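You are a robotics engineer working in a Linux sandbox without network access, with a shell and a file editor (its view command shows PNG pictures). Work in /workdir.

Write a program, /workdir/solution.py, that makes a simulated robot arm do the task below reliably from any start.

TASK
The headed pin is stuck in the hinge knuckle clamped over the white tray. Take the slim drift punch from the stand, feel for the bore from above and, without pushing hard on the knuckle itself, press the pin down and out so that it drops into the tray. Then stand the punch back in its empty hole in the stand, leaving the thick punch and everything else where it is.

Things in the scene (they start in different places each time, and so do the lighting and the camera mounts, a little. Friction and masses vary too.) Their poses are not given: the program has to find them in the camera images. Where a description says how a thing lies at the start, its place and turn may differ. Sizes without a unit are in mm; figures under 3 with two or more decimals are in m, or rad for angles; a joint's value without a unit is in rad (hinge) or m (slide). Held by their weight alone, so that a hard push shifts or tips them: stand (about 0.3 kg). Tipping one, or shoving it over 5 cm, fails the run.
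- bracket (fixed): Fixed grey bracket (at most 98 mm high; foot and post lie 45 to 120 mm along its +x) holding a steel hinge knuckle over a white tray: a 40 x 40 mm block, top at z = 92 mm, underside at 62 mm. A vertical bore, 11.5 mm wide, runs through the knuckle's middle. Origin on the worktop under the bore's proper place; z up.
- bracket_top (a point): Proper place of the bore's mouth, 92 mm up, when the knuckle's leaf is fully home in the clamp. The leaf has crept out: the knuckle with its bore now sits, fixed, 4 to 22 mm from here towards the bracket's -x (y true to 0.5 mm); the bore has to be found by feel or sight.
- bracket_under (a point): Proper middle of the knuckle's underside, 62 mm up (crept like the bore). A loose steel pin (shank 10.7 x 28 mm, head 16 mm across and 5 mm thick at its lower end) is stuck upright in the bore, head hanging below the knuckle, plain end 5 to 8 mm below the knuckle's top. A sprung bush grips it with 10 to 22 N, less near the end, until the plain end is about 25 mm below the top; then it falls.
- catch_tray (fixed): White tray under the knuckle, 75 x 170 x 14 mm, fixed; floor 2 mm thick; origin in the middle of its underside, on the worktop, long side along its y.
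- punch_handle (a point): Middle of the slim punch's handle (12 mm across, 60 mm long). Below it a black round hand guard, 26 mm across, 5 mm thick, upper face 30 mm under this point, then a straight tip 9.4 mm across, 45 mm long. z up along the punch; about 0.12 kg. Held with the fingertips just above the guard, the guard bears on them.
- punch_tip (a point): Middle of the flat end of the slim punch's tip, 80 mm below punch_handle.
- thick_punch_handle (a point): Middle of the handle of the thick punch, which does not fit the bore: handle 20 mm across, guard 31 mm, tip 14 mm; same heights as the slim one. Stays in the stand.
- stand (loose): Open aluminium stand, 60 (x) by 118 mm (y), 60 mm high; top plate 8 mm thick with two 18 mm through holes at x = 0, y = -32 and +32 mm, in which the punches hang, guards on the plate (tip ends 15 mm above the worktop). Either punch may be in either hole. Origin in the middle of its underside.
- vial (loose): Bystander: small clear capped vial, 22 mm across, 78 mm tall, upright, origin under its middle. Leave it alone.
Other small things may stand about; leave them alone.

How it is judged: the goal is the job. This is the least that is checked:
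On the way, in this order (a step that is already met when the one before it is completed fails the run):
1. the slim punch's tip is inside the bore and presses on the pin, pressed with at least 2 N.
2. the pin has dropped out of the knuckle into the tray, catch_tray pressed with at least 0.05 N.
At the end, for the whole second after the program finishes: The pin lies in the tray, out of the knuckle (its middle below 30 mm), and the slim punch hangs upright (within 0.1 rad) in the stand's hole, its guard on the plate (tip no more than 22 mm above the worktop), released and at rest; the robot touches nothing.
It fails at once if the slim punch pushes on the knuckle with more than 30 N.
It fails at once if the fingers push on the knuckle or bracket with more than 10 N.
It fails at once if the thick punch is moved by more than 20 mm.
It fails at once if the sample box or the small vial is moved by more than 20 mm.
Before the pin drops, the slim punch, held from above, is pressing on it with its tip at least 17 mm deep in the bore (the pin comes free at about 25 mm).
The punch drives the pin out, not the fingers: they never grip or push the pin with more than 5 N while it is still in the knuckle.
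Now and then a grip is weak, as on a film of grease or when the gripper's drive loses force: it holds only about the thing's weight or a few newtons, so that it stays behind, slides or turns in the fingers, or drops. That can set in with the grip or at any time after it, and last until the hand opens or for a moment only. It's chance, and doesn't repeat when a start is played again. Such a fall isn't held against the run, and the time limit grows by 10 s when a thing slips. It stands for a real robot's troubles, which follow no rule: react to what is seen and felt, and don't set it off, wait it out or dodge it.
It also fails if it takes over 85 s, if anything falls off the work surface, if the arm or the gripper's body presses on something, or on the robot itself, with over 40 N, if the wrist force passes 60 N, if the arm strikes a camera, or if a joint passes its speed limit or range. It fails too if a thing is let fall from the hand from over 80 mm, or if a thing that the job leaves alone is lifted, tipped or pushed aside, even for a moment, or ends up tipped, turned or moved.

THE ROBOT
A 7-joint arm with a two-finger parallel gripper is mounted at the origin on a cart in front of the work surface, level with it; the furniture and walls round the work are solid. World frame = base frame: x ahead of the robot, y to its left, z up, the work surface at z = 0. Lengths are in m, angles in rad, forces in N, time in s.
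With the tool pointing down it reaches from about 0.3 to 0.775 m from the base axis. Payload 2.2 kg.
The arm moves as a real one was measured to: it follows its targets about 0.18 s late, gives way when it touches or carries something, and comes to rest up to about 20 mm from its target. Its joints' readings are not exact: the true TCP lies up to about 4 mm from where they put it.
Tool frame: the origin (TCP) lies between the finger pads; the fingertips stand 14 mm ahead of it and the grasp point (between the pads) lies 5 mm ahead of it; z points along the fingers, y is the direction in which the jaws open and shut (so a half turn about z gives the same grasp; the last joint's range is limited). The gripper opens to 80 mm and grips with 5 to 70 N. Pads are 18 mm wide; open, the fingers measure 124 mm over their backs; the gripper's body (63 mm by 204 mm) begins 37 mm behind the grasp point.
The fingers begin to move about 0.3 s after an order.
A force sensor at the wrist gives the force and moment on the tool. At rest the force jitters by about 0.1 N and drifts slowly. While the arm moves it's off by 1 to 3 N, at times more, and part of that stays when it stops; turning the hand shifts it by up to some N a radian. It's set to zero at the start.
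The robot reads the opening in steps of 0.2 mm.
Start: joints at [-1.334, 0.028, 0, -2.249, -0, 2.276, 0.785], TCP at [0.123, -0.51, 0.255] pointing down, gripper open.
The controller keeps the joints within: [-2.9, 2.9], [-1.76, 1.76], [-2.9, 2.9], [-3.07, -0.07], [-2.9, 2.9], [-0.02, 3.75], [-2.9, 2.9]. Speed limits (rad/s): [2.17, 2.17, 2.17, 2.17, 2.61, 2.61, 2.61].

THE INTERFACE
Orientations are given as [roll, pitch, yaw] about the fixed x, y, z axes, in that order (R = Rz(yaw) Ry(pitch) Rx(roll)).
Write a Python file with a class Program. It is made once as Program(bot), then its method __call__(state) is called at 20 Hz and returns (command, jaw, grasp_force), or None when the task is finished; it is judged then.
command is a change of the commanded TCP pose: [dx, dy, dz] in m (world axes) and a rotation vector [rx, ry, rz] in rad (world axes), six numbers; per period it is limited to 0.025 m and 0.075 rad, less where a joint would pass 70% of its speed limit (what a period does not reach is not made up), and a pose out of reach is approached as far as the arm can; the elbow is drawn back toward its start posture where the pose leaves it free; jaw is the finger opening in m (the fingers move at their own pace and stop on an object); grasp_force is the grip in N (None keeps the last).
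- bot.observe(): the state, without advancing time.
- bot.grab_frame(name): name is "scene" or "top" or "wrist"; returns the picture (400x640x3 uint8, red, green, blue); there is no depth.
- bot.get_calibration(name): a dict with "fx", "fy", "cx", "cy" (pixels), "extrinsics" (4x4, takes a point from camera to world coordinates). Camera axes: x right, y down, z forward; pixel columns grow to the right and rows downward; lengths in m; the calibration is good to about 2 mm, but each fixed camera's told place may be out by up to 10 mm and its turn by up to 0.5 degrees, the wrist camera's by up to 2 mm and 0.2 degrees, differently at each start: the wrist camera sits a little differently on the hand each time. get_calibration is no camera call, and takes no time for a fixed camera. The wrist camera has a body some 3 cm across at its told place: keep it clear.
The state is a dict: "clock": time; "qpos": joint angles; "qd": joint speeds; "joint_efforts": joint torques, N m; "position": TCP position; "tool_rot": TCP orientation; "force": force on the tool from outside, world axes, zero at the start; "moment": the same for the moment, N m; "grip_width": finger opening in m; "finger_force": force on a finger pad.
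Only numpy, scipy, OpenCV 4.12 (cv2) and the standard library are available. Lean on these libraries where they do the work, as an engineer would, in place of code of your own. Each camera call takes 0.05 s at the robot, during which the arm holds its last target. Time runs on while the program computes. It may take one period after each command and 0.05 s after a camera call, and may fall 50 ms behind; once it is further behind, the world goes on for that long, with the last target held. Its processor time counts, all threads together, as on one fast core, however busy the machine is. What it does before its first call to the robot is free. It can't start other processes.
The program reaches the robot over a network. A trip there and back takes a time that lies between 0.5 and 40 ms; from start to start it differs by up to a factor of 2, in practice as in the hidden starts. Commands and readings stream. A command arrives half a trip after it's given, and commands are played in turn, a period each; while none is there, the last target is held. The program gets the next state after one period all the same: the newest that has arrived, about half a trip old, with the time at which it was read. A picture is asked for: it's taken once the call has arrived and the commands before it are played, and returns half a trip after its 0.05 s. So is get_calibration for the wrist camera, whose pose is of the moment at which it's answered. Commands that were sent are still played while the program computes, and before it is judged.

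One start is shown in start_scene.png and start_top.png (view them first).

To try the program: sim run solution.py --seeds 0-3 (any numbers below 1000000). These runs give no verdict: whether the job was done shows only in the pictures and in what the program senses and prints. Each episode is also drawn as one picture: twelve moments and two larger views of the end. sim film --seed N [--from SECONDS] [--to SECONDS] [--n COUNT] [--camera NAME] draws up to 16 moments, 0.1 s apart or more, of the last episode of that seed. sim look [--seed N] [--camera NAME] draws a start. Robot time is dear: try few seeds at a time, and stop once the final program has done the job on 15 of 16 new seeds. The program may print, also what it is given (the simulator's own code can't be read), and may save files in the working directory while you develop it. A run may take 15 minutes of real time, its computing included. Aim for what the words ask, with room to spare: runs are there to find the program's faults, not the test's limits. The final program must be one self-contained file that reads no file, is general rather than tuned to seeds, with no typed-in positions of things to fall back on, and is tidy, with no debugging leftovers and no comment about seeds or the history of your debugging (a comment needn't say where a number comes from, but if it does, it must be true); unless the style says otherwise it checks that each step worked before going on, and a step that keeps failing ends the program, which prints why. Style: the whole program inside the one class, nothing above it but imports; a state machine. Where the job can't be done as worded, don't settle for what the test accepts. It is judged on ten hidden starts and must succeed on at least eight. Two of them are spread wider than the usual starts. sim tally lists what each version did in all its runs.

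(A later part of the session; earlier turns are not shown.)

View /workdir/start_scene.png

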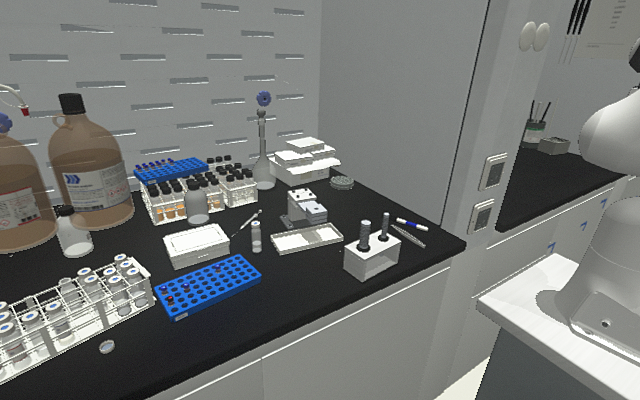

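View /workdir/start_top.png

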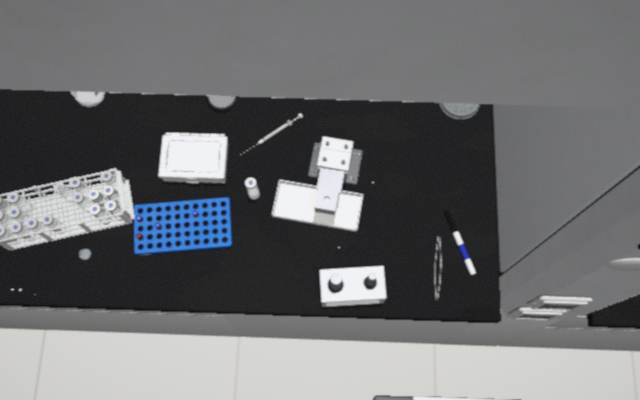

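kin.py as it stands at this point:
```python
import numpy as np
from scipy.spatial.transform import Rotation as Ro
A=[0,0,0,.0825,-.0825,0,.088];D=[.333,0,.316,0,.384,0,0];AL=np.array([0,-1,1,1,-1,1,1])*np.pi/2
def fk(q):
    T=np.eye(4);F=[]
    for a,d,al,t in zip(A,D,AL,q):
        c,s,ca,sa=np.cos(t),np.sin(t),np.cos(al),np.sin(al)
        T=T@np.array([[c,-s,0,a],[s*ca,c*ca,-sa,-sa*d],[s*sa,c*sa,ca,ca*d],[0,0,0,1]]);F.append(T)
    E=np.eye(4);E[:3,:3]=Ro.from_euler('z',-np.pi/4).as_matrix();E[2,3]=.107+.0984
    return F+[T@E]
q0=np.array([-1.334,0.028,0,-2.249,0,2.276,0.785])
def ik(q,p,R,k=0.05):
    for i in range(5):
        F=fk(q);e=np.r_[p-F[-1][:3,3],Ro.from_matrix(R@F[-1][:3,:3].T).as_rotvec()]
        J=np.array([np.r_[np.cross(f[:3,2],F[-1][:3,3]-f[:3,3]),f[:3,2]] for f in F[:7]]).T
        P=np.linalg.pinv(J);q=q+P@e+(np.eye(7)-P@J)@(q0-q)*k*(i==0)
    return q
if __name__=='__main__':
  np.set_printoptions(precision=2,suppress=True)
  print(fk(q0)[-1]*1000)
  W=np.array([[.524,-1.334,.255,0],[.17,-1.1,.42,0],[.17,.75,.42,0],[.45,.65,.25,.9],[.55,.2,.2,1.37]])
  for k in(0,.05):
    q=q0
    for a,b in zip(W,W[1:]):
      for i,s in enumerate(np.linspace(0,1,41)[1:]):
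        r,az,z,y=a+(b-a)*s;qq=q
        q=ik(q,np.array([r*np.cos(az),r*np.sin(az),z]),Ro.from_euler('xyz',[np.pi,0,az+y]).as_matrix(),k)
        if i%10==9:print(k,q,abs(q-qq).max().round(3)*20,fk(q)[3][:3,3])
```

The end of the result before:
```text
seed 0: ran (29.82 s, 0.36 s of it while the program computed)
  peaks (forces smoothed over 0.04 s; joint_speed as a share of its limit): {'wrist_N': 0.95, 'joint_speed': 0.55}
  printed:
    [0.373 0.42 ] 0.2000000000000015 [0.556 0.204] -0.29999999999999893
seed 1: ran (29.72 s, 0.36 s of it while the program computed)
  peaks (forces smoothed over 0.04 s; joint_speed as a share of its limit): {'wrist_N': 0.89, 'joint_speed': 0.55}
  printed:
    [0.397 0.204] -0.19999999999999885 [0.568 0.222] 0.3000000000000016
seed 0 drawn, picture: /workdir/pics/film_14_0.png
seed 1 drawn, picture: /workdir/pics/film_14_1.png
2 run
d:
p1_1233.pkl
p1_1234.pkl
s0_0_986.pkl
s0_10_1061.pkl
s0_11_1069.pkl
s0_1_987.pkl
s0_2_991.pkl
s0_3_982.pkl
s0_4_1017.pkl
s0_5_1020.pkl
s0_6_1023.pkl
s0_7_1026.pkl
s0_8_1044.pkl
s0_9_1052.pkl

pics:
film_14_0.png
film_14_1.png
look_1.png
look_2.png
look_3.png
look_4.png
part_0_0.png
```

```bash
cd /workdir; cat > v3.py <<'E'
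import pickle,glob,numpy as np,cv2
np.set_printoptions(precision=2,suppress=True,linewidth=200)
o=[]
for f in sorted(glob.glob('d/p1*')):
    log,pics=pickle.load(open(f,'rb'))
    o.append(np.vstack([p[1] for p in pics if p[0]=='wrist']))
for i,(st,p,e) in enumerate(log):
    if i%4==0:print('%.2f'%st['clock'],p*1000,(st['position']-p)*1000,(((st['tool_rot']-e)+np.pi)%(2*np.pi)-np.pi)*100,st['force'],st['qpos'] if i%12==0 else '')
cv2.imwrite('o.png',np.hstack(o)[...,::-1])
E
python3 v3.py; python3 -c "import matplotlib"
```

View /workdir/o.png

View /workdir/pics/film_14_0.png

```text
0.00 [ 122.74 -508.35  253.38] [ 0.08 -0.56 -0.23] [-0.    0.   -0.04] [0. 0. 0.] [-1.33  0.03  0.   -2.25  0.    2.28  0.79]
0.62 [ 120.9  -494.98  258.74] [  1.9  -13.9   -5.64] [-0.    0.03 -0.89] [ 0.   -0.07  0.12] 
0.82 [ 116.8  -465.03  270.74] [  5.16 -40.22 -19.25] [-0.    0.55 -2.8 ] [-0.04 -0.22 -0.73] 
1.02 [ 110.82 -421.46  288.21] [  8.83 -65.46 -30.74] [-0.01  0.48 -5.08] [ 0.21 -1.3  -0.15] [-1.33 -0.04  0.   -2.32  0.    2.27  0.78]
1.22 [ 103.56 -368.51  309.43] [ 11.99 -81.01 -33.8 ] [-0.04  0.84 -6.2 ] [ 0.22 -0.21 -0.34] 
1.42 [  95.72 -311.38  332.34] [ 13.2  -87.5  -32.25] [-0.16  1.56 -6.61] [ 1.06 -0.06 -0.3 ] 
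1.62 [  88.08 -255.66  354.67] [ 12.64 -85.5  -28.65] [-0.41  2.45 -6.55] [-0.39  1.76 -1.19] [-1.29 -0.58  0.01 -2.64 -0.    2.04  0.74]
1.82 [  81.38 -206.8   374.26] [ 10.21 -75.7  -22.86] [-0.86  3.08 -6.1 ] [0.67 1.38 0.68] 
2.02 [  76.28 -169.58  389.18] [  7.   -59.26 -15.74] [-0.96  2.94 -5.37] [ 0.28  0.94 -0.44] 
2.22 [  73.27 -147.65  397.97] [  3.49 -38.65  -8.31] [-0.82  1.99 -4.13] [ 1.49  1.31 -0.43] [-1.21 -1.22  0.03 -2.8   0.02  1.57  0.72]
2.42 [  73.01 -142.37  400.  ] [ -0.75 -17.25  -0.87] [-0.75  0.68 -2.64] [0.68 1.09 0.63] 
2.62 [  83.21 -136.66  400.  ] [-12.26 -13.61   1.78] [-0.83 -0.49 -8.61] [0.71 1.29 0.38] 
2.82 [ 104.34 -121.3   400.  ] [-26.04 -24.85   0.44] [ -0.51  -0.37 -20.49] [-0.1   0.52  0.54] [-1.15 -1.37  0.04 -2.82  0.03  1.45  0.72]
3.02 [129.99 -93.29 400.  ] [-31.4  -40.69  -0.2 ] [ -0.3   -0.27 -30.61] [ 0.95  0.78 -0.13] 
3.22 [151.19 -52.37 400.  ] [-25.04 -57.11  -1.52] [ -0.12   0.2  -37.79] [ 2.16  1.97 -0.69] 
3.42 [159.96  -3.45 400.  ] [ -8.61 -67.45  -2.95] [  0.06   0.62 -41.57] [3.23 3.03 0.82] [-0.72 -1.38  0.15 -2.82  0.15  1.43  0.55]
3.62 [153.65  44.63 400.  ] [ 11.26 -66.51  -3.95] [  0.12   0.72 -42.34] [ 2.57  3.86 -1.21] 
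3.82 [136.45  83.55 400.  ] [ 26.24 -55.13  -4.58] [ -0.     0.63 -39.17] [ 2.33  5.94 -0.5 ] 
4.02 [116.78 109.37 400.  ] [ 30.87 -38.21  -4.78] [ -0.11   0.42 -31.89] [ 0.07  7.24 -0.69] [-0.05 -1.44  0.26 -2.82  0.26  1.38  0.39]
4.22 [102.88 122.54 400.  ] [ 25.02 -21.68  -4.58] [ -0.23   0.19 -21.77] [-0.46  6.84 -0.13] 
4.42 [ 99.86 125.6  399.82] [11.62 -7.17 -4.18] [-0.31  0.07 -9.76] [-1.01  6.91  0.12] 
4.62 [109.37 131.98 395.43] [-7.37 -5.74  0.74] [ 0.12 -0.18 -4.46] [-1.43  7.43  0.23] [ 0.37 -1.46  0.26 -2.82  0.26  1.38  0.36]
4.82 [130.67 146.26 385.62] [-26.23 -18.05  11.5 ] [-0.52 -1.6  -7.09] [-2.03  6.86  0.45] 
5.02 [161.66 167.03 371.35] [-39.66 -28.44  18.89] [ -1.27  -3.36 -10.79] [-2.24  6.26  1.25] 
5.22 [199.32 192.28 354.01] [-49.69 -34.67  23.16] [ -1.58  -4.06 -15.42] [-2.15  7.71  0.43] [ 0.53 -1.24  0.2  -2.84  0.19  1.65  0.37]
5.42 [239.95 219.52 335.29] [-56.01 -39.89  21.24] [ -1.91  -4.02 -17.21] [-2.43  6.63 -1.01] 
5.62 [279.58 246.09 317.04] [-58.22 -42.    21.36] [ -2.15  -3.55 -17.18] [-3.13  7.78  0.03] 
5.82 [314.33 269.38 301.03] [-54.33 -38.7   20.75] [ -1.79  -2.81 -15.83] [-3.61  7.34 -0.46] [ 0.6  -0.65  0.12 -2.71  0.09  2.1   0.14]
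6.02 [340.8  287.13 288.84] [-44.6  -31.58  15.73] [ -0.95  -1.96 -13.42] [-3.1   7.96 -0.01] 
6.22 [356.4  297.59 281.66] [-30.67 -21.79   7.81] [ -0.04  -1.29 -10.13] [-3.37  8.05  0.99] 
6.42 [360.57 299.79 279.78] [-15.26 -10.36  -0.58] [ 0.7  -0.85 -6.35] [-3.26  7.67  0.32] [ 0.62 -0.22  0.07 -2.47  0.03  2.24 -0.05]
6.62 [373.93 294.77 274.64] [-20.27   0.43   0.42] [ 1.15 -0.54 -4.56] [-3.61  7.49 -0.26] 
6.82 [402.87 283.92 263.51] [-41.09   8.75  10.47] [ 0.81 -0.73 -4.06] [-4.3   7.62 -0.5 ] 
7.02 [442.38 269.11 248.32] [-58.97  14.74  19.01] [ 0.42 -1.24 -3.78] [-4.52  6.86  0.21] [ 0.62 -0.13  0.01 -2.4   0.02  2.28 -0.13]
7.22 [485.62 252.89 231.68] [-65.87  16.27  21.95] [ 0.34 -1.43 -3.8 ] [-3.91  7.24 -0.38] 
7.42 [525.13 238.08 216.49] [-62.17  13.69  20.19] [ 0.19 -0.93 -3.73] [-3.92  6.69 -0.01] 
7.62 [554.07 227.23 205.36] [-49.72   8.37  14.61] [ 0.03  0.06 -3.51] [-4.16  6.56 -0.7 ] [ 0.51  0.17 -0.08 -2.17  0.02  2.33 -0.33]
7.82 [567.43 222.21 200.22] [-29.92   1.45   5.95] [-0.18  0.88 -3.29] [-4.21  7.    1.08] 
8.02 [568. 222. 200.] [-10.82  -3.88  -2.58] [-0.45  1.18 -3.24] [-3.34  7.21  0.32] 
8.22 [568. 222. 200.] [-5.58 -3.78 -4.5 ] [-0.66  1.22 -3.25] [-3.65  7.47 -0.21] [ 0.45  0.33 -0.08 -2.    0.02  2.33 -0.39]
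8.42 [568. 222. 200.] [-4.85 -3.35 -3.67] [-0.84  1.13 -3.23] [-3.93  6.99  0.33] 
8.62 [568. 222. 200.] [-5.05 -2.75 -3.66] [-0.81  1.06 -3.14] [-4.07  7.12  0.12] 
8.82 [568. 222. 200.] [-5.13 -2.59 -3.72] [-0.75  0.93 -3.14] [-4.1   6.92  0.28] [ 0.45  0.33 -0.08 -2.    0.02  2.33 -0.39]
9.18 [568.   222.   196.18] [-5.14 -2.55  0.02] [-0.66  0.75 -3.18] [-3.99  6.91  0.26] 
9.38 [568.  222.  182.5] [-5.36 -2.43 13.  ] [-0.52  0.72 -3.17] [-4.18  6.68  0.55] 
9.57 [568.   222.   168.82] [-5.74 -2.57 18.23] [ 0.11  0.95 -3.16] [-3.66  7.71  1.12] [ 0.43  0.35 -0.06 -2.    0.02  2.34 -0.39]
9.78 [568. 222. 165.] [-4.66 -2.24  6.45] [ 0.29  1.08 -3.14] [-4.27  6.76  0.43] 
9.97 [568. 222. 165.] [-4.49 -2.17 -3.14] [ 0.53  1.16 -3.13] [-4.    6.95 -0.71] 
10.18 [568. 222. 165.] [-4.44 -2.04 -3.57] [ 0.55  1.06 -3.14] [-3.74  6.93  0.02] [ 0.42  0.39 -0.05 -2.    0.02  2.38 -0.39]
10.38 [568. 222. 165.] [-4.45 -1.94 -3.59] [ 0.58  0.96 -3.15] [-3.67  6.87  0.07] 
10.57 [568. 222. 165.] [-4.49 -1.85 -3.61] [ 0.61  0.87 -3.16] [-3.73  6.89  0.02] 
10.78 [568.04 222.   165.  ] [-4.56 -1.77 -3.64] [ 0.65  0.79 -3.17] [-3.66  6.86  0.05] [ 0.42  0.39 -0.04 -2.    0.02  2.38 -0.39]
11.07 [568.88 222.   165.  ] [-5.43 -1.7  -3.66] [ 0.69  0.71 -3.19] [-3.56  6.91  0.09] 
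11.27 [570.53 222.   165.  ] [-7.04 -1.78 -3.67] [ 0.71  0.65 -3.22] [-3.53  6.85 -0.05] 
11.47 [572.36 222.   165.  ] [-8.56 -2.13 -3.53] [ 0.7   0.58 -3.31] [-3.37  6.75 -0.07] [ 0.41  0.39 -0.04 -2.    0.02  2.38 -0.39]
11.67 [573.67 222.   165.  ] [-8.73 -2.29 -2.59] [ 0.51  0.43 -3.42] [-3.77  6.56 -0.19] 
11.87 [574. 222. 165.] [-7.97 -2.34 -1.66] [ 0.32  0.29 -3.5 ] [-3.9   6.71 -0.04] 
12.07 [574. 222. 165.] [-7.48 -2.28 -1.46] [ 0.27  0.21 -3.54] [-3.67  6.55 -0.11] [ 0.4   0.39 -0.03 -1.99  0.02  2.38 -0.39]
12.27 [573.93 222.   165.  ] [-7.38 -2.17 -1.62] [ 0.3   0.17 -3.54] [-3.7   6.73 -0.15] 
12.47 [572.24 222.   165.  ] [-5.72 -2.09 -1.65] [ 0.33  0.13 -3.54] [-3.75  6.69  0.1 ] 
12.67 [568.94 222.   165.  ] [-2.56 -1.73 -1.66] [ 0.35  0.08 -3.49] [-3.8   6.82  0.37] [ 0.4   0.39 -0.03 -1.99  0.02  2.38 -0.39]
12.87 [565.28 222.   165.  ] [ 0.73 -0.79 -1.67] [ 0.37  0.03 -3.34] [-3.76  6.88  0.08] 
13.07 [562.65 222.   165.  ] [ 2.9  0.3 -1.7] [ 0.41 -0.04 -3.17] [-3.67  6.8   0.34] 
13.27 [562. 222. 165.] [ 2.34  0.82 -2.61] [ 0.63 -0.   -3.03] [-3.52  7.2   0.23] [ 0.4   0.39 -0.03 -2.    0.02  2.38 -0.39]
13.47 [562. 222. 165.] [ 1.4   0.9  -3.41] [ 0.82  0.05 -2.97] [-3.56  6.9   0.45] 
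13.67 [562.04 222.   165.  ] [ 1.29  0.94 -3.46] [ 0.84  0.05 -2.96] [-3.44  7.02  0.44] 
13.87 [562.88 222.   165.  ] [ 0.42  1.01 -3.46] [ 0.84  0.05 -2.95] [-3.44  7.15  0.25] [ 0.4   0.39 -0.02 -2.    0.02  2.38 -0.39]
14.07 [564.53 222.   165.  ] [-1.18  0.89 -3.46] [ 0.84  0.03 -2.97] [-3.6   7.01  0.39] 
14.27 [566.36 222.   165.  ] [-2.83  0.42 -3.47] [ 0.85  0.02 -3.06] [-3.54  7.08  0.36] 
14.47 [567.67 222.   165.  ] [-3.91 -0.16 -3.47] [ 0.85  0.01 -3.17] [-3.84  7.3   0.07] [ 0.4   0.39 -0.02 -2.    0.02  2.38 -0.39]
14.67 [568. 222. 165.] [-4.07 -0.6  -3.47] [ 0.86  0.   -3.25] [-3.68  7.2   0.14] 
14.87 [568. 222. 165.] [-4.01 -0.75 -3.47] [ 0.86 -0.01 -3.28] [-3.76  7.23  0.08] 
15.07 [568.   222.04 165.  ] [-4.03 -0.73 -3.47] [ 0.87 -0.03 -3.27] [-3.7   7.25  0.14] [ 0.39  0.39 -0.02 -2.    0.02  2.38 -0.39]
15.27 [568.   222.88 165.  ] [-4.05 -1.52 -3.47] [ 0.88 -0.04 -3.27] [-3.82  7.23  0.16] 
15.47 [568.   224.53 165.  ] [-4.22 -2.74 -3.48] [ 0.89 -0.07 -3.2 ] [-3.68  6.91  0.15] 
15.67 [568.   226.36 165.  ] [-4.66 -3.47 -3.49] [ 0.92 -0.13 -3.02] [-3.92  6.92 -0.16] [ 0.39  0.39 -0.02 -2.    0.02  2.38 -0.39]
15.87 [568.   227.67 165.  ] [-5.18 -3.47 -3.5 ] [ 0.96 -0.21 -2.82] [-4.12  6.78 -0.05] 
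16.07 [568. 228. 165.] [-5.6  -2.77 -3.5 ] [ 0.98 -0.28 -2.65] [-4.31  6.77 -0.06] 
16.27 [568. 228. 165.] [-5.75 -2.38 -3.51] [ 0.99 -0.3  -2.59] [-4.19  6.82  0.14] [ 0.39  0.39 -0.01 -2.    0.02  2.38 -0.39]
16.47 [568.   227.93 165.  ] [-5.76 -2.3  -3.5 ] [ 0.99 -0.3  -2.59] [-4.11  6.77  0.19] 
16.67 [568.   226.24 165.  ] [-5.75 -0.62 -3.5 ] [ 0.99 -0.3  -2.59] [-4.13  6.74  0.09] 
16.87 [568.   222.94 165.  ] [-5.72  2.6  -3.51] [ 0.99 -0.3  -2.61] [-4.06  6.89  0.04] [ 0.39  0.39 -0.01 -2.    0.02  2.38 -0.39]
17.07 [568.   219.28 165.  ] [-5.01  4.49 -3.5 ] [ 0.99 -0.3  -2.92] [-4.24  6.97  0.05] 
17.27 [568.   216.65 165.  ] [-3.76  3.93 -3.5 ] [ 0.99 -0.3  -3.48] [-3.91  6.9   0.  ] 
17.47 [568. 216. 165.] [-2.8   2.12 -3.5 ] [ 0.99 -0.3  -3.92] [-3.52  7.08  0.09] [ 0.38  0.39 -0.01 -2.    0.02  2.38 -0.39]
17.67 [568. 216. 165.] [-2.47  1.25 -3.51] [ 0.99 -0.3  -4.03] [-3.79  7.13  0.05] 
17.87 [568.   216.04 165.  ] [-2.47  1.21 -3.5 ] [ 0.99 -0.3  -4.03] [-3.64  7.25  0.08] 
18.07 [568.   216.88 165.  ] [-2.47  0.37 -3.51] [ 0.99 -0.3  -4.03] [-3.78  7.33  0.12] [ 0.38  0.39 -0.01 -2.    0.02  2.38 -0.39]
18.27 [568.   218.53 165.  ] [-2.47 -1.28 -3.5 ] [ 0.99 -0.3  -4.03] [-3.71  7.2   0.08] 
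18.47 [568.   220.36 165.  ] [-2.56 -2.86 -3.51] [ 1.   -0.31 -3.99] [-3.83  7.03  0.28] 
18.67 [568.   221.67 165.  ] [-3.04 -2.93 -3.51] [ 1.03 -0.39 -3.8 ] [-3.58  6.87  0.09] [ 0.38  0.39 -0.01 -2.    0.02  2.38 -0.39]
18.87 [568. 222. 165.] [-3.47 -2.16 -3.51] [ 1.06 -0.46 -3.62] [-3.55  6.77  0.21] 
19.07 [568. 222. 165.] [-3.62 -1.79 -3.52] [ 1.07 -0.48 -3.57] [-3.55  6.59  0.07] 
19.27 [568.   222.   165.04] [-3.62 -1.78 -3.55] [ 1.07 -0.48 -3.56] [-3.63  6.49  0.07] [ 0.38  0.39 -0.01 -2.    0.02  2.38 -0.39]
19.47 [568.   222.   165.88] [-3.62 -1.78 -4.39] [ 1.07 -0.48 -3.56] [-3.56  6.5   0.09] 
19.67 [568.   222.   167.53] [-3.62 -1.78 -6.05] [ 1.07 -0.48 -3.56] [-3.6   6.56  0.08] 
19.87 [568.   222.   169.36] [-3.62 -1.78 -7.88] [ 1.07 -0.48 -3.56] [-3.56  6.57  0.06] [ 0.38  0.39 -0.01 -2.    0.02  2.38 -0.39]
20.07 [568.   222.   170.67] [-3.48 -1.72 -9.04] [ 1.04 -0.49 -3.56] [-3.91  6.46  0.09] 
20.27 [568. 222. 171.] [-2.87 -1.46 -8.74] [ 0.9  -0.56 -3.56] [-3.63  6.79 -0.14] 
20.47 [568. 222. 171.] [-2.55 -1.33 -8.42] [ 0.83 -0.59 -3.56] [-3.71  6.68 -0.23] [ 0.38  0.39 -0.01 -2.    0.02  2.38 -0.39]
20.67 [568.   222.   170.93] [-2.54 -1.32 -8.33] [ 0.82 -0.59 -3.56] [-3.68  6.73 -0.26] 
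20.87 [568.   222.   169.24] [-2.54 -1.32 -6.65] [ 0.82 -0.59 -3.56] [-3.68  6.6  -0.14] 
21.07 [568.   222.   165.94] [-2.54 -1.32 -3.34] [ 0.82 -0.59 -3.56] [-3.73  6.75 -0.11] [ 0.38  0.39 -0.01 -2.    0.02  2.38 -0.39]
21.27 [568.   222.   162.28] [-2.54 -1.32  0.32] [ 0.82 -0.59 -3.56] [-3.6   6.61 -0.18] 
21.47 [568.   222.   159.65] [-2.62 -1.35  2.64] [ 0.87 -0.57 -3.56] [-3.77  6.65  0.07] 
21.67 [568. 222. 159.] [-2.86 -1.46  1.09] [ 1.05 -0.49 -3.56] [-3.75  6.82  0.36] [ 0.38  0.4  -0.01 -2.    0.02  2.39 -0.39]
21.87 [568. 222. 159.] [-2.88 -1.48 -0.8 ] [ 1.1  -0.45 -3.56] [-3.72  6.91  0.37] 
22.07 [568.   222.   159.04] [-2.88 -1.48 -0.99] [ 1.11 -0.45 -3.56] [-3.62  7.05  0.34] 
22.27 [568.   222.   159.88] [-2.86 -1.48 -1.83] [ 1.1  -0.45 -3.56] [-3.64  6.96  0.24] [ 0.38  0.4  -0.01 -2.    0.02  2.39 -0.39]
22.47 [568.   222.   161.53] [-2.87 -1.47 -3.48] [ 1.1  -0.45 -3.56] [-3.79  7.02  0.35] 
22.67 [568.   222.   163.36] [-2.87 -1.48 -5.32] [ 1.1  -0.45 -3.56] [-3.69  6.99  0.24] 
22.87 [568.   222.   164.67] [-2.87 -1.48 -6.63] [ 1.1  -0.45 -3.56] [-3.71  7.    0.31] [ 0.38  0.4  -0.01 -2.    0.02  2.39 -0.39]
23.07 [568. 222. 165.] [-2.87 -1.47 -6.95] [ 1.1  -0.45 -3.56] [-3.68  7.16  0.3 ] 
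23.27 [568. 222. 165.] [-2.87 -1.46 -6.96] [ 1.1  -0.45 -3.56] [-3.71  7.05  0.36] 
23.47 [568.   222.   165.86] [-2.87 -1.47 -7.81] [ 1.1  -0.45 -3.56] [-3.77  7.03  0.43] [ 0.38  0.4  -0.01 -2.    0.02  2.39 -0.39]
23.67 [568.  222.  182.5] [ -2.82  -1.44 -24.32] [ 1.08 -0.46 -3.56] [-3.91  6.93  0.06] 
23.87 [568.   222.   199.14] [ -0.35  -0.35 -32.95] [-0.03 -0.96 -3.54] [-3.87  7.08 -0.73] 
24.07 [563.82 221.56 200.  ] [  5.     0.74 -14.47] [-0.61 -1.29 -3.  ] [-4.05  7.09  0.24] [ 0.38  0.36 -0.01 -1.99  0.02  2.36 -0.39]
24.27 [546.04 219.69 200.  ] [22.29  2.76 -5.41] [-0.86 -1.44 -0.87] [-3.55  6.99  0.86] 
24.47 [517.28 216.66 200.  ] [42.23  4.3  -8.14] [ 0.32 -1.05  2.58] [-2.68  6.74 -0.02] 
24.67 [482.5 213.  200. ] [53.24  5.23 -9.42] [ 1.74 -0.46  4.27] [-3.22  7.64 -0.27] [ 0.39  0.28 -0.   -2.09  0.02  2.35 -0.36]
24.87 [447.72 209.34 200.  ] [54.96  7.15 -8.28] [ 2.02 -0.3   4.6 ] [-3.38  7.16  0.22] 
25.07 [418.96 206.31 200.  ] [47.54  6.9  -7.45] [ 2.19 -0.11  3.97] [-3.    7.    0.45] 
25.27 [401.18 204.44 200.  ] [33.    4.67 -6.82] [2.23 0.11 2.58] [-3.02  7.17  0.35] [ 0.43  0.03  0.02 -2.43  0.02  2.44 -0.18]
25.47 [397. 204. 200.] [14.42  1.42 -6.07] [2.09 0.26 0.73] [-3.56  6.92  0.21] 
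25.67 [397. 204. 200.] [ 4.86 -1.08 -5.21] [ 1.86  0.21 -0.18] [-2.95  7.11  0.  ] 
25.87 [397. 204. 200.] [ 3.87 -1.6  -5.17] [ 1.79  0.17 -0.34] [-2.72  7.59  0.05] [ 0.44 -0.06  0.02 -2.54  0.02  2.46 -0.13]
26.07 [397. 204. 200.] [ 3.88 -1.59 -5.17] [ 1.78  0.16 -0.36] [-2.65  7.41  0.08] 
26.27 [397. 204. 200.] [ 3.88 -1.58 -5.17] [ 1.78  0.16 -0.37] [-2.61  7.34  0.05] 
26.47 [397.   204.   199.56] [ 3.81 -1.44 -4.73] [ 1.78  0.16 -0.37] [-2.7   7.4  -0.06] [ 0.44 -0.06  0.02 -2.54  0.02  2.46 -0.13]
26.76 [397.   204.   190.09] [ 3.68 -1.2   4.65] [ 1.74  0.13 -0.36] [-2.66  7.24  0.21] 
26.96 [397.   204.   174.91] [ 2.21 -1.87 16.94] [ 1.28 -0.2  -0.38] [-3.14  7.37  0.55] 
27.16 [397.   204.   165.44] [-0.29 -2.91 16.02] [ 0.82 -0.53 -0.4 ] [-2.89  6.94  0.54] [ 0.44 -0.05  0.02 -2.57  0.02  2.52 -0.13]
27.36 [397. 204. 165.] [-0.96 -3.04  3.35] [ 1.02 -0.4  -0.4 ] [-3.21  7.23 -0.25] 
27.56 [397. 204. 165.] [-1.13 -2.99 -1.12] [ 1.26 -0.23 -0.39] [-3.08  7.07 -0.12] 
27.76 [397. 204. 165.] [-1.16 -2.78 -1.09] [ 1.23 -0.25 -0.37] [-3.25  7.04  0.24] [ 0.45 -0.    0.02 -2.58  0.02  2.56 -0.13]
27.96 [397. 204. 165.] [-1.23 -2.64 -1.09] [ 1.23 -0.25 -0.36] [-3.13  7.22  0.29] 
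28.16 [397. 204. 165.] [-1.28 -2.55 -1.09] [ 1.23 -0.25 -0.35] [-3.03  7.17  0.21] 
Traceback (most recent call last):
  File "<string>", line 1, in <module>
    import matplotlib
ModuleNotFoundError: No module named 'matplotlib'
```

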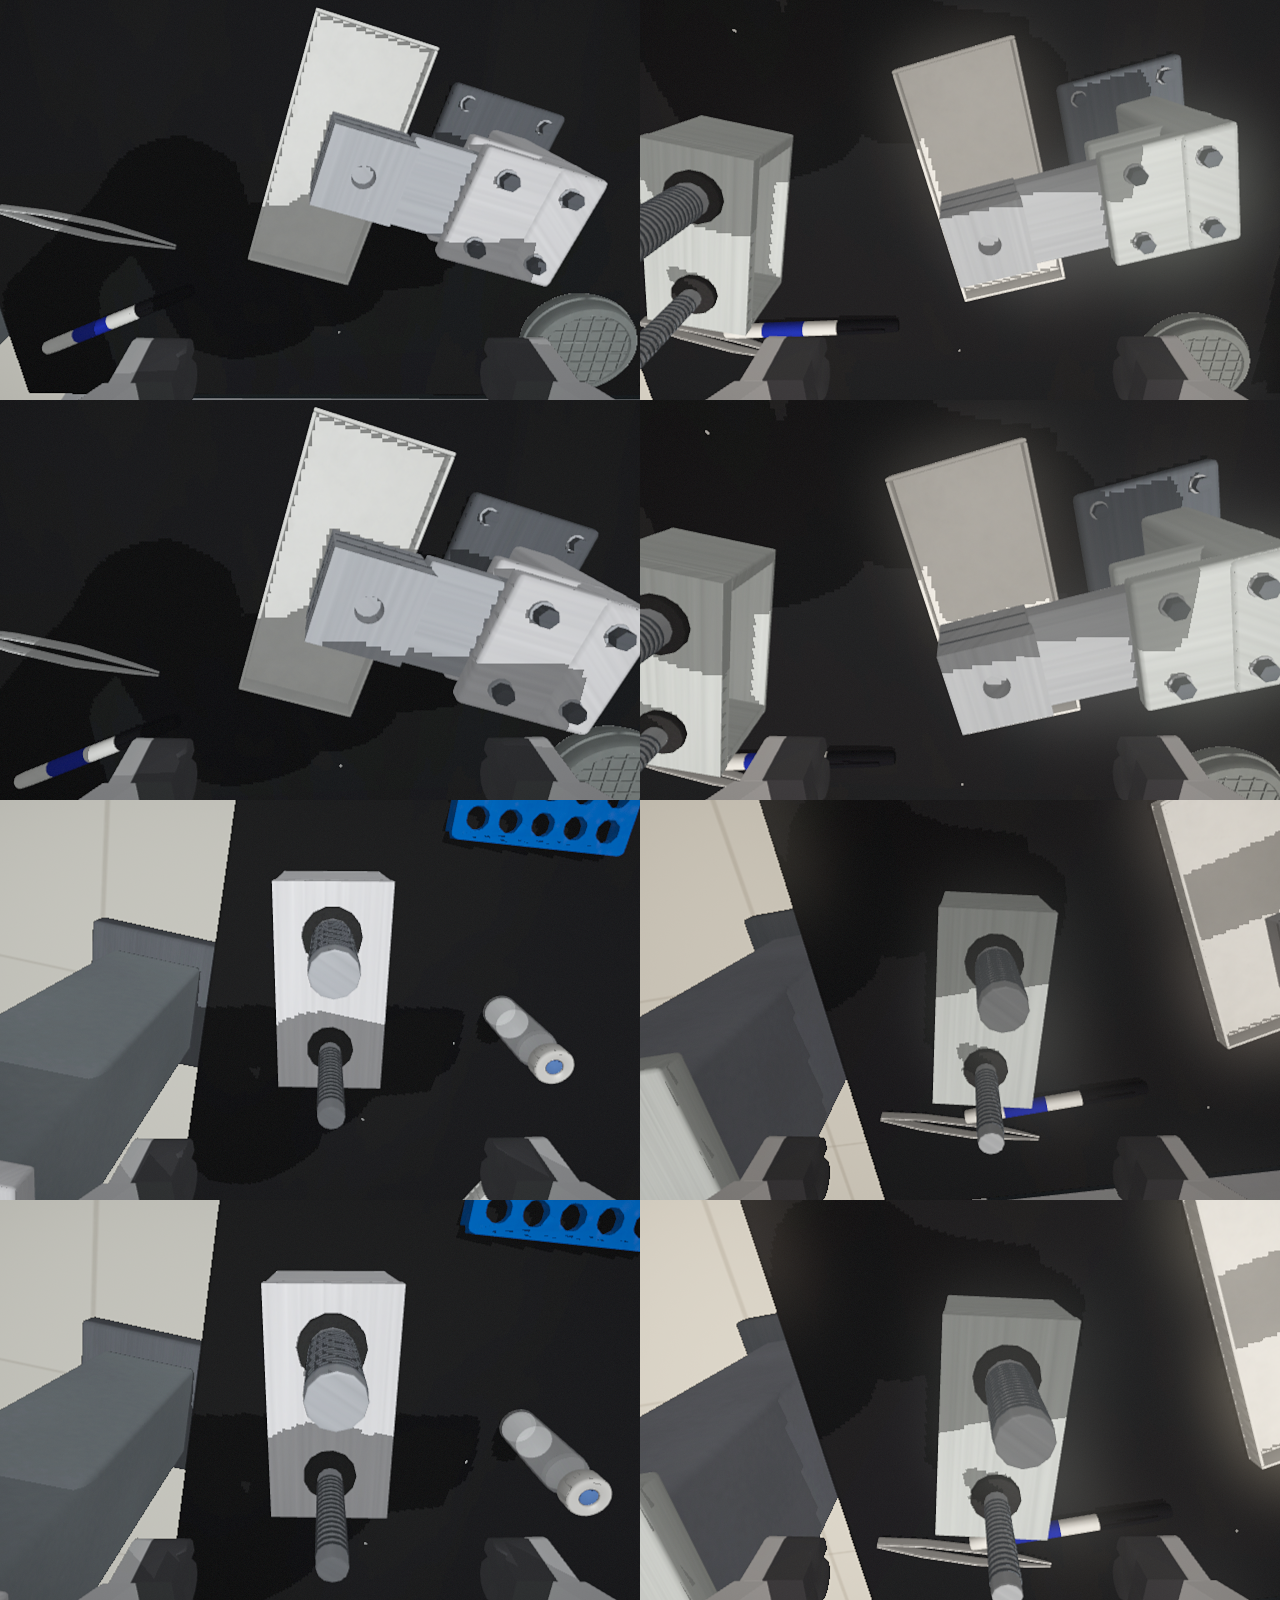

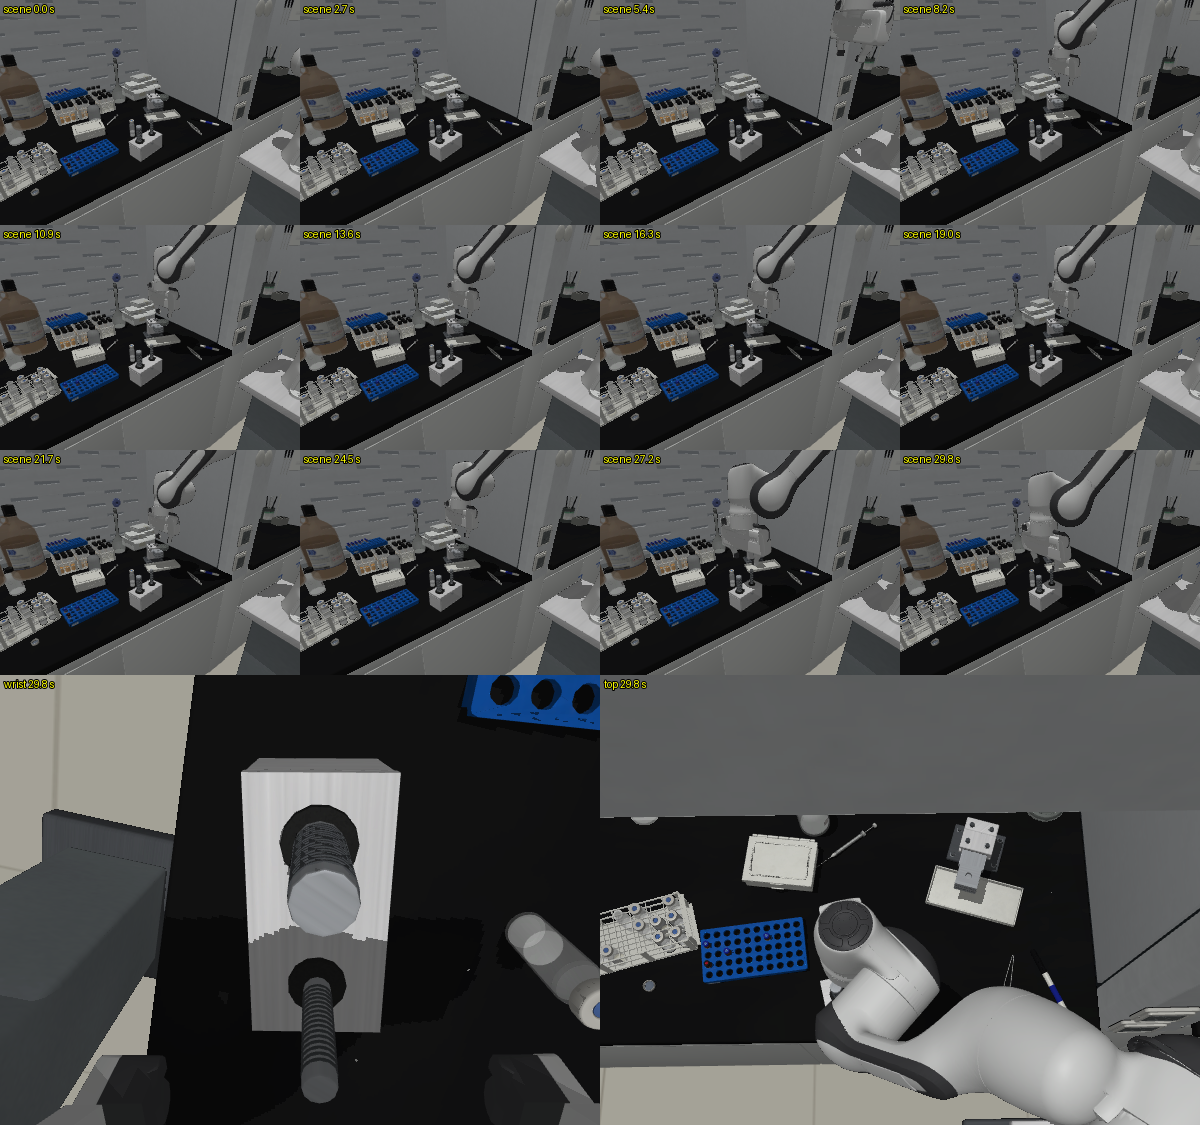

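```bash
cd /workdir; cat > v4.py <<'E'
import pickle,glob,numpy as np,cv2
from kin import *
np.set_printoptions(precision=2,suppress=True,linewidth=200)
log,pics=pickle.load(open('d/p1_1234.pkl','rb'))
def jac(q):
    F=fk(q);return np.array([np.r_[np.cross(f[:3,2],F[-1][:3,3]-f[:3,3]),f[:3,2]] for f in F[:7]]).T
qr=log[200][0]['qpos'];tr=log[200][0]['joint_efforts']
for i,(st,p,e) in enumerate(log):
    if i>150 and i%5==0:
        q=st['qpos'];er=np.r_[p-st['position'],(Ro.from_euler('xyz',e)*Ro.from_euler('xyz',st['tool_rot']).inv()).as_rotvec()]
        J=jac(q)[:,[0,1,3,4,5,6]]
        print('%.2f'%st['clock'],np.linalg.solve(J,er)*1e3,(q-qr)*1e3,st['joint_efforts']-tr)
print(fk(q)[-1][:3,3]*1e3,st['position']*1e3)
def ray(k,u,v):
    c=pics[k][2];T=c['extrinsics'];r=T[:3,:3]@[(u-c['cx'])/c['fx'],(v-c['cy'])/c['fy'],1];return T[:3,3],r/np.linalg.norm(r)
def pl(k,u,v,z):
    o,r=ray(k,u,v);return (o+r*(z-o[2])/r[2])*1e3
print([p[0] for p in pics])
for z in(.11,.125,.14):print(pl(4,991-640,1142-800,z),pl(4,1003-640,1007-800,z),pl(5,1007-640,1594-1200,z),pl(5,1025-640,1437-1200,z))
print(pl(4,986-640,1068-800,.065),pl(4,995-640,960-800,.065))
E
python3 v4.py
```

```text
8.17 [ -0.8   11.31  31.27  19.87 -20.56 -46.46] [ 33.89 -65.86 -36.44  -3.74  -0.   -53.09  -0.01] [ 0.47  1.23 -0.51  1.19  0.73 -0.51 -0.13]
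8.42 [ -1.04  10.39  27.76  19.82 -20.57 -46.43] [ 33.89 -64.9  -36.21  -0.17   0.   -53.08  -0.01] [ 0.13  1.65 -0.26  1.11  0.62 -0.58 -0.09]
8.67 [ -2.02  10.32  27.66  18.2  -20.57 -45.35] [ 31.52 -64.9  -32.69  -0.05   0.   -53.08  -0.  ] [-0.06  1.6  -0.34  1.16  0.5  -0.56 -0.06]
8.92 [ -1.73  10.89  27.43  15.66 -19.65 -43.62] [ 25.83 -64.9  -26.99  -0.04   0.   -53.08  -0.01] [ 0.03  1.57 -0.21  1.18  0.39 -0.55 -0.05]
9.32 [ -1.49  31.54  20.38  15.31   8.3  -43.16] [ 20.22 -64.65 -21.18  -0.     0.   -53.08  -0.01] [-0.03  2.68 -0.18  0.43  0.31 -0.43 -0.04]
9.57 [ -1.2   44.24  12.55  15.65  36.41 -43.2 ] [ 15.18 -48.61 -15.9   -0.01   0.   -44.56  -0.  ] [ 0.01  2.79 -0.12 -0.49  0.29  0.   -0.04]
9.82 [ -1.11  14.92  12.73  13.86   9.82 -42.16] [ 10.18 -12.21 -10.58  -0.     0.   -10.93  -0.  ] [ 0.   -0.03 -0.13  0.07  0.25  0.02 -0.03]
10.07 [ -1.11   2.57  12.76  11.67  -0.53 -40.77] [ 6.33 -0.   -6.53 -0.01  0.   -0.66 -0.  ] [ 0.    0.03 -0.07 -0.03  0.16 -0.01 -0.02]
10.32 [ -1.06   2.51  12.78   9.78  -1.16 -39.51] [ 3.03 -0.   -3.13 -0.01  0.   -0.04 -0.  ] [-0.    0.01 -0.03 -0.01  0.07 -0.   -0.01]
10.57 [ -1.03   2.46  12.78   8.02  -1.21 -38.34] [0. 0. 0. 0. 0. 0. 0.] [0. 0. 0. 0. 0. 0. 0.]
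10.92 [ -1.07   2.75  13.35   5.93  -1.45 -37.03] [-3.63 -0.    3.74  0.    0.    0.01 -0.  ] [ 0.01 -0.01  0.04  0.01 -0.08  0.01  0.  ]
11.17 [ -1.93   6.22  18.98   5.12  -3.62 -37.36] [-5.34 -0.    5.43 -0.01  0.    0.04 -0.01] [-0.04  0.01  0.04  0.16 -0.13  0.01  0.  ]
11.42 [ -2.57  11.55  27.52   4.14  -7.04 -38.05] [-8.15 -0.    7.52  0.09  0.    0.17 -0.  ] [-0.03  0.15  0.07  0.54 -0.19 -0.   -0.02]
11.67 [ -2.32  15.67  31.58   3.26  -9.55 -38.48] [-11.33  -0.     9.45   2.69   0.     0.18  -0.  ] [-0.    0.64  0.12  0.49 -0.24 -0.15 -0.05]
11.92 [ -1.54  16.37  30.11   2.32 -10.03 -38.03] [-14.05   0.1   11.27   5.46   0.     0.18  -0.01] [ 0.02  0.87  0.16  0.47 -0.3  -0.23 -0.07]
12.17 [ -1.36  15.58  29.     1.31 -10.05 -37.36] [-15.89   0.88  13.01   6.59   0.     0.18   0.  ] [-0.    0.75  0.17  0.52 -0.33 -0.21 -0.05]
12.42 [ -0.72  12.62  24.51   0.3   -8.41 -36.02] [-17.35   1.13  14.62   6.76  -0.     0.18  -0.  ] [-0.    0.73  0.19  0.5  -0.37 -0.21 -0.04]
12.67 [  1.18   3.4    9.69  -0.88  -2.78 -32.96] [-18.31   1.14  16.19   6.76   0.     0.17  -0.  ] [ 0.07  0.62  0.26 -0.08 -0.39 -0.22 -0.  ]
12.92 [  1.96  -7.09  -7.19  -2.34   3.63 -29.37] [-18.33   1.13  18.31   6.76   0.     0.18  -0.  ] [ 0.07  0.42  0.23 -1.05 -0.42 -0.24  0.07]
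13.17 [  1.32 -12.74 -15.45  -3.72   7.07 -27.03] [-18.33   1.14  20.55   5.96   0.     0.18  -0.  ] [ 0.12  0.02  0.23 -1.56 -0.43 -0.17  0.12]
13.42 [  0.16 -12.92 -12.56  -4.48   7.16 -26.46] [-18.32   1.13  21.81   2.8   -0.     0.17  -0.  ] [ 0.06 -0.32  0.24 -1.43 -0.45 -0.06  0.14]
13.67 [ -0.05 -12.83 -12.07  -4.6    7.11 -26.4 ] [-18.33   1.13  22.01   2.45   0.     0.17  -0.  ] [ 0.03 -0.28  0.27 -1.49 -0.47 -0.08  0.15]
13.92 [ -0.91 -10.04  -7.55  -4.65   5.38 -27.07] [-18.41   1.14  22.21   2.45  -0.     0.17  -0.  ] [-0.04 -0.26  0.25 -1.4  -0.49 -0.08  0.15]
14.17 [ -1.71  -4.82   0.88  -4.79   2.17 -28.3 ] [-19.43   1.13  22.64   2.44  -0.     0.18  -0.  ] [-0.04 -0.18  0.26 -1.01 -0.51 -0.07  0.12]
14.42 [ -1.64  -0.24   8.27  -4.91  -0.64 -29.38] [-21.06   1.13  22.99   2.44   0.     0.17  -0.  ] [-0.   -0.08  0.28 -0.51 -0.53 -0.05  0.08]
14.67 [ -0.95   1.09  10.43  -5.1   -1.46 -29.58] [-22.48   1.13  23.38   2.45   0.     0.17  -0.01] [ 0.02 -0.02  0.31 -0.21 -0.55 -0.05  0.06]
14.92 [ -0.66   1.09  10.44  -5.38  -1.47 -29.39] [-23.25   1.14  23.89   2.44   0.     0.17  -0.01] [ 0.01 -0.01  0.3  -0.18 -0.57 -0.05  0.07]
15.17 [ -0.25   1.38  10.92  -5.66  -1.65 -28.71] [-23.66   1.14  24.41   2.45   0.     0.17  -0.  ] [-0.01 -0.01  0.3  -0.18 -0.58 -0.05  0.06]
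15.42 [  1.97   2.98  13.51  -5.99  -2.63 -25.8 ] [-23.87   1.13  25.09   2.44  -0.     0.18  -0.  ] [ 0.1   0.01  0.36 -0.09 -0.58 -0.05  0.1 ]
15.67 [  3.33   5.08  16.91  -7.18  -3.91 -21.51] [-23.88   1.13  27.3    2.44   0.     0.17  -0.  ] [ 0.25  0.04  0.36  0.09 -0.59 -0.04  0.18]
15.92 [  2.92   6.45  19.16  -8.73  -4.76 -18.2 ] [-23.87   1.13  30.08   2.45   0.     0.17  -0.  ] [ 0.37  0.07  0.35  0.27 -0.59 -0.04  0.25]
16.17 [  1.47   6.58  19.39  -9.72  -4.86 -17.32] [-23.88   1.14  31.82   2.44   0.     0.18  -0.01] [ 0.4   0.09  0.34  0.34 -0.6  -0.03  0.28]
16.42 [  1.28   6.58  19.39  -9.83  -4.85 -17.26] [-23.87   1.14  32.01   2.45   0.     0.17  -0.  ] [ 0.42  0.09  0.38  0.34 -0.59 -0.05  0.27]
16.67 [ -1.4    4.95  16.75  -9.88  -3.87 -19.92] [-23.88   1.13  32.01   2.45   0.     0.17  -0.  ] [ 0.3   0.07  0.29  0.3  -0.6  -0.04  0.27]
16.92 [ -7.33   1.    10.4   -9.98  -1.5  -26.36] [-24.4    1.13  32.01   2.44   0.     0.17  -0.01] [-0.27  0.02 -0.23  0.04 -0.6  -0.04  0.19]
17.17 [ -8.21  -2.85   4.2  -10.06   0.83 -32.8 ] [-29.97   1.13  32.01   2.44   0.     0.17  -0.  ] [-0.04 -0.06 -0.17 -0.35 -0.66 -0.05 -0.01]
17.42 [ -4.52  -4.38   1.72 -10.07   1.77 -35.49] [-36.34   1.13  32.01   2.44   0.01   0.18  -0.  ] [ 0.13 -0.12 -0.09 -0.63 -0.7  -0.05 -0.13]
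17.67 [ -2.13  -4.37   1.74 -10.04   1.78 -35.09] [-38.72   1.14  32.01   2.44  -0.     0.18  -0.41] [ 0.09 -0.13 -0.08 -0.67 -0.69 -0.05 -0.14]
17.92 [ -1.9   -4.24   1.95 -10.04   1.7  -34.86] [-38.72   1.14  32.01   2.44   0.     0.18  -0.41] [ 0.06 -0.13 -0.07 -0.67 -0.7  -0.06 -0.14]
18.17 [  0.39  -2.9    4.11 -10.     0.9  -32.58] [-38.72   1.13  32.01   2.44   0.     0.18  -0.42] [ 0.24 -0.12  0.11 -0.62 -0.72 -0.05 -0.12]
18.42 [  3.74  -0.84   7.41 -10.04  -0.34 -29.03] [-38.72   1.13  32.17   2.44   0.     0.17  -0.42] [ 0.7  -0.08  0.5  -0.45 -0.73 -0.06 -0.07]
18.67 [  4.11   0.73   9.97 -11.35  -1.3  -25.47] [-38.72   1.13  34.56   2.45   0.     0.18  -0.41] [ 0.8  -0.04  0.41 -0.26 -0.72 -0.05  0.  ]
18.92 [  2.52   1.03  10.48 -12.58  -1.5  -24.16] [-38.72   1.13  36.74   2.44  -0.     0.17  -0.41] [ 0.85 -0.03  0.4  -0.17 -0.73 -0.05  0.05]
19.17 [  2.17   1.03  10.48 -12.78  -1.5  -24.03] [-38.73   1.13  37.11   2.44  -0.     0.17  -0.41] [ 0.87 -0.03  0.44 -0.17 -0.73 -0.05  0.05]
19.42 [  2.16   0.02  10.63 -12.82  -2.67 -23.99] [-38.72   1.14  37.1    2.44  -0.     0.17  -0.42] [ 0.87 -0.05  0.44 -0.15 -0.73 -0.05  0.05]
19.67 [  2.15  -3.42  11.17 -12.94  -6.64 -23.89] [-38.73   1.14  37.1    2.44   0.     0.18  -0.41] [ 0.87 -0.43  0.45  0.07 -0.73 -0.07  0.04]
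19.92 [  2.12  -7.34  11.77 -13.08 -11.17 -23.77] [-38.72   1.14  37.11   2.44   0.     0.18  -0.41] [ 0.88 -1.09  0.45  0.46 -0.74 -0.11  0.04]
20.17 [  2.09  -9.42  11.02 -13.14 -13.59 -23.72] [-38.73   1.14  37.13   3.56  -0.     0.17  -0.41] [ 0.88 -1.43  0.45  0.49 -0.73 -0.22  0.04]
20.42 [  2.06  -9.44   9.57 -13.12 -13.67 -23.76] [-38.73   1.13  37.15   5.05   0.     0.17  -0.41] [ 0.87 -1.47  0.45  0.47 -0.73 -0.26  0.04]
20.67 [  2.05  -9.31   9.44 -13.11 -13.52 -23.76] [-38.72   1.14  37.16   5.16   0.     0.17  -0.41] [ 0.87 -1.5   0.46  0.49 -0.74 -0.26  0.04]
20.92 [  2.07  -5.11   8.77 -12.97  -8.65 -23.89] [-38.73   1.13  37.16   5.17  -0.     0.17  -0.41] [ 0.87 -1.24  0.46  0.35 -0.74 -0.24  0.04]
21.17 [  2.1    2.71   7.53 -12.7    0.4  -24.12] [-38.72   1.14  37.16   5.16   0.     0.17  -0.42] [ 0.85 -0.18  0.45 -0.28 -0.73 -0.19  0.04]
21.42 [  2.14   9.44   6.44 -12.47   8.34 -24.33] [-38.72   1.26  37.16   5.16   0.     0.18  -0.41] [ 0.83  1.04  0.44 -1.   -0.73 -0.09  0.05]
21.67 [  2.16   7.16   6.17 -12.48   8.65 -24.31] [-38.73   5.55  37.16   5.16   0.     2.16  -0.41] [ 0.84  0.69  0.43 -0.93 -0.74  0.02  0.05]
21.92 [  2.15   3.38   6.19 -12.53   5.6  -24.24] [-38.72   9.32  37.16   5.16  -0.     5.18  -0.42] [ 0.84  0.46  0.44 -0.84 -0.74  0.01  0.05]
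22.17 [  2.15   2.76   6.27 -12.55   4.81 -24.22] [-38.73   9.36  37.16   5.16   0.     5.32  -0.41] [ 0.83  0.5   0.44 -0.86 -0.74 -0.    0.05]
22.42 [  2.13  -0.33   6.69 -12.66   1.28 -24.13] [-38.73   9.37  37.16   5.16   0.     5.33  -0.41] [ 0.84  0.22  0.45 -0.69 -0.73 -0.01  0.04]
22.67 [  2.11  -4.39   7.25 -12.8   -3.33 -24.  ] [-38.73   9.37  37.16   5.16  -0.     5.32  -0.41] [ 0.85 -0.43  0.46 -0.33 -0.74 -0.04  0.04]
22.92 [  2.1   -7.03   7.61 -12.89  -6.33 -23.93] [-38.73   9.37  37.16   5.17   0.     5.32  -0.41] [ 0.85 -1.03  0.46  0.03 -0.74 -0.08  0.05]
23.17 [  2.08  -7.29   7.66 -12.91  -6.63 -23.91] [-38.72   9.37  37.18   5.16   0.     5.32  -0.41] [ 0.85 -1.26  0.46  0.16 -0.75 -0.09  0.04]
23.42 [  2.08  -7.29   7.65 -12.91  -6.63 -23.91] [-38.73   9.37  37.18   5.16  -0.     5.32  -0.41] [ 0.86 -1.26  0.47  0.16 -0.75 -0.09  0.04]
23.67 [  1.91 -38.1   11.87 -13.98 -41.9  -22.97] [-38.72   9.2   37.19   5.24   0.     5.32  -0.41] [ 0.87 -2.49  0.47  0.88 -0.74 -0.19  0.04]
23.92 [  1.57 -48.37  14.83 -14.63 -69.82 -22.47] [-38.72  -9.4   37.36   9.67   0.    -3.02  -0.41] [ 0.86 -2.77  0.45  1.34 -0.73 -1.09  0.05]
24.17 [  6.74 -38.3  -32.51 -14.23 -18.71  -4.78] [-38.72 -46.35  37.4   15.02   0.   -38.91  -0.41] [ 0.95  1.03  0.47 -0.6  -0.68 -1.16  0.16]
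24.42 [  18.82 -105.59 -140.15  -15.4    28.55   46.08] [-38.72 -58.22  39.63   0.63  -0.   -42.96  -0.39] [ 1.75 -1.21  0.65 -1.48 -0.36 -0.51  0.92]
24.67 [  28.74 -152.54 -204.79  -15.01   66.74   81.23] [ -30.01 -116.13   42.69  -89.38   -0.    -31.06   35.33] [ 2.02  0.97  0.87 -1.66 -0.43 -0.03  0.92]
24.92 [  29.97 -153.34 -198.48  -15.4    62.69   86.04] [ -10.02 -218.2    47.97 -234.22    0.      8.73  107.36] [ 1.53  5.29  0.41 -1.92 -0.48 -0.06  0.89]
25.17 [  26.68 -122.67 -145.9   -14.8    42.53   71.23] [   7.45 -326.15   57.47 -380.2    -0.     44.91  182.25] [ 1.45  9.58  0.21 -2.01 -0.42 -0.03  0.87]
25.42 [ 16.19 -67.65 -69.28 -14.01  20.5   38.77] [  19.42 -411.64   66.93 -488.09   -0.     67.43  238.54] [ 1.34 13.03 -0.03 -2.01 -0.31  0.01  0.86]
25.67 [  9.22 -27.79 -20.87 -14.27   9.18  18.5 ] [  24.4  -452.34   69.56 -535.46   -0.     76.72  259.71] [ 1.46 14.53 -0.08 -2.22 -0.29  0.    0.87]
25.92 [  9.23 -24.47 -16.64 -14.33   7.41  16.95] [  24.4  -455.71   69.56 -539.65    0.     78.39  261.33] [ 1.56 14.37 -0.22 -2.55 -0.3  -0.02  0.89]
26.17 [  9.23 -24.46 -16.64 -14.33   7.34  16.72] [  24.41 -455.71   69.56 -539.65    0.     78.46  261.56] [ 1.64 14.36 -0.33 -2.55 -0.31 -0.02  0.89]
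26.42 [  8.99 -24.46 -16.64 -14.34   7.33  16.48] [  24.65 -455.71   69.56 -539.65   -0.     78.47  261.81] [ 1.66 14.37 -0.46 -2.55 -0.32 -0.03  0.88]
26.76 [  8.36  -2.24 -22.25 -14.56  34.69  15.91] [  25.4  -455.71   69.56 -540.07    0.     79.36  262.4 ] [ 1.65 14.95 -0.62 -2.84 -0.33 -0.01  0.88]
27.01 [  8.06  39.46 -16.49 -15.5   62.86  15.98] [  25.83 -454.35   69.55 -556.18   -0.01  104.59  262.89] [ 1.66 17.64 -0.73 -3.23 -0.36 -0.04  0.89]
27.26 [  7.02  27.38   0.42 -16.89  30.66  16.71] [  26.66 -424.34   69.56 -574.37    0.    155.99  263.36] [ 1.64 15.97 -0.81 -3.12 -0.42 -0.01  0.89]
27.51 [  6.51   1.1    2.11 -17.45   7.33  17.26] [  27.02 -397.79   69.56 -575.63   -0.    179.15  263.38] [ 1.67 14.88 -0.85 -3.12 -0.44  0.01  0.89]
27.76 [  5.97   0.55   2.11 -17.48   6.67  16.96] [  27.55 -397.24   69.56 -575.63   -0.    179.81  263.7 ] [ 1.65 15.14 -0.96 -3.25 -0.43 -0.01  0.88]
28.01 [  5.55   0.55   2.12 -17.48   6.64  16.71] [  27.96 -397.24   69.56 -575.63   -0.    179.83  263.95] [ 1.65 15.14 -1.05 -3.24 -0.43 -0.02  0.88]
[395.76 201.38 164.11] [395.72 201.47 163.91]
['top', 'wrist', 'scene', 'wrist', 'wrist', 'wrist', 'scene']
[399.21 142.55 110.  ] [416.3  212.02 110.  ] [399.07 140.64 110.  ] [416.72 212.03 110.  ]
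[400.5  155.72 125.  ] [416.01 218.8  125.  ] [400.04 156.91 125.  ] [415.69 220.21 125.  ]
[401.78 168.89 140.  ] [415.73 225.58 140.  ] [401.01 173.17 140.  ] [414.66 228.39 140.  ]
[401.6  156.03  65.  ] [417.34 218.47  65.  ]
```

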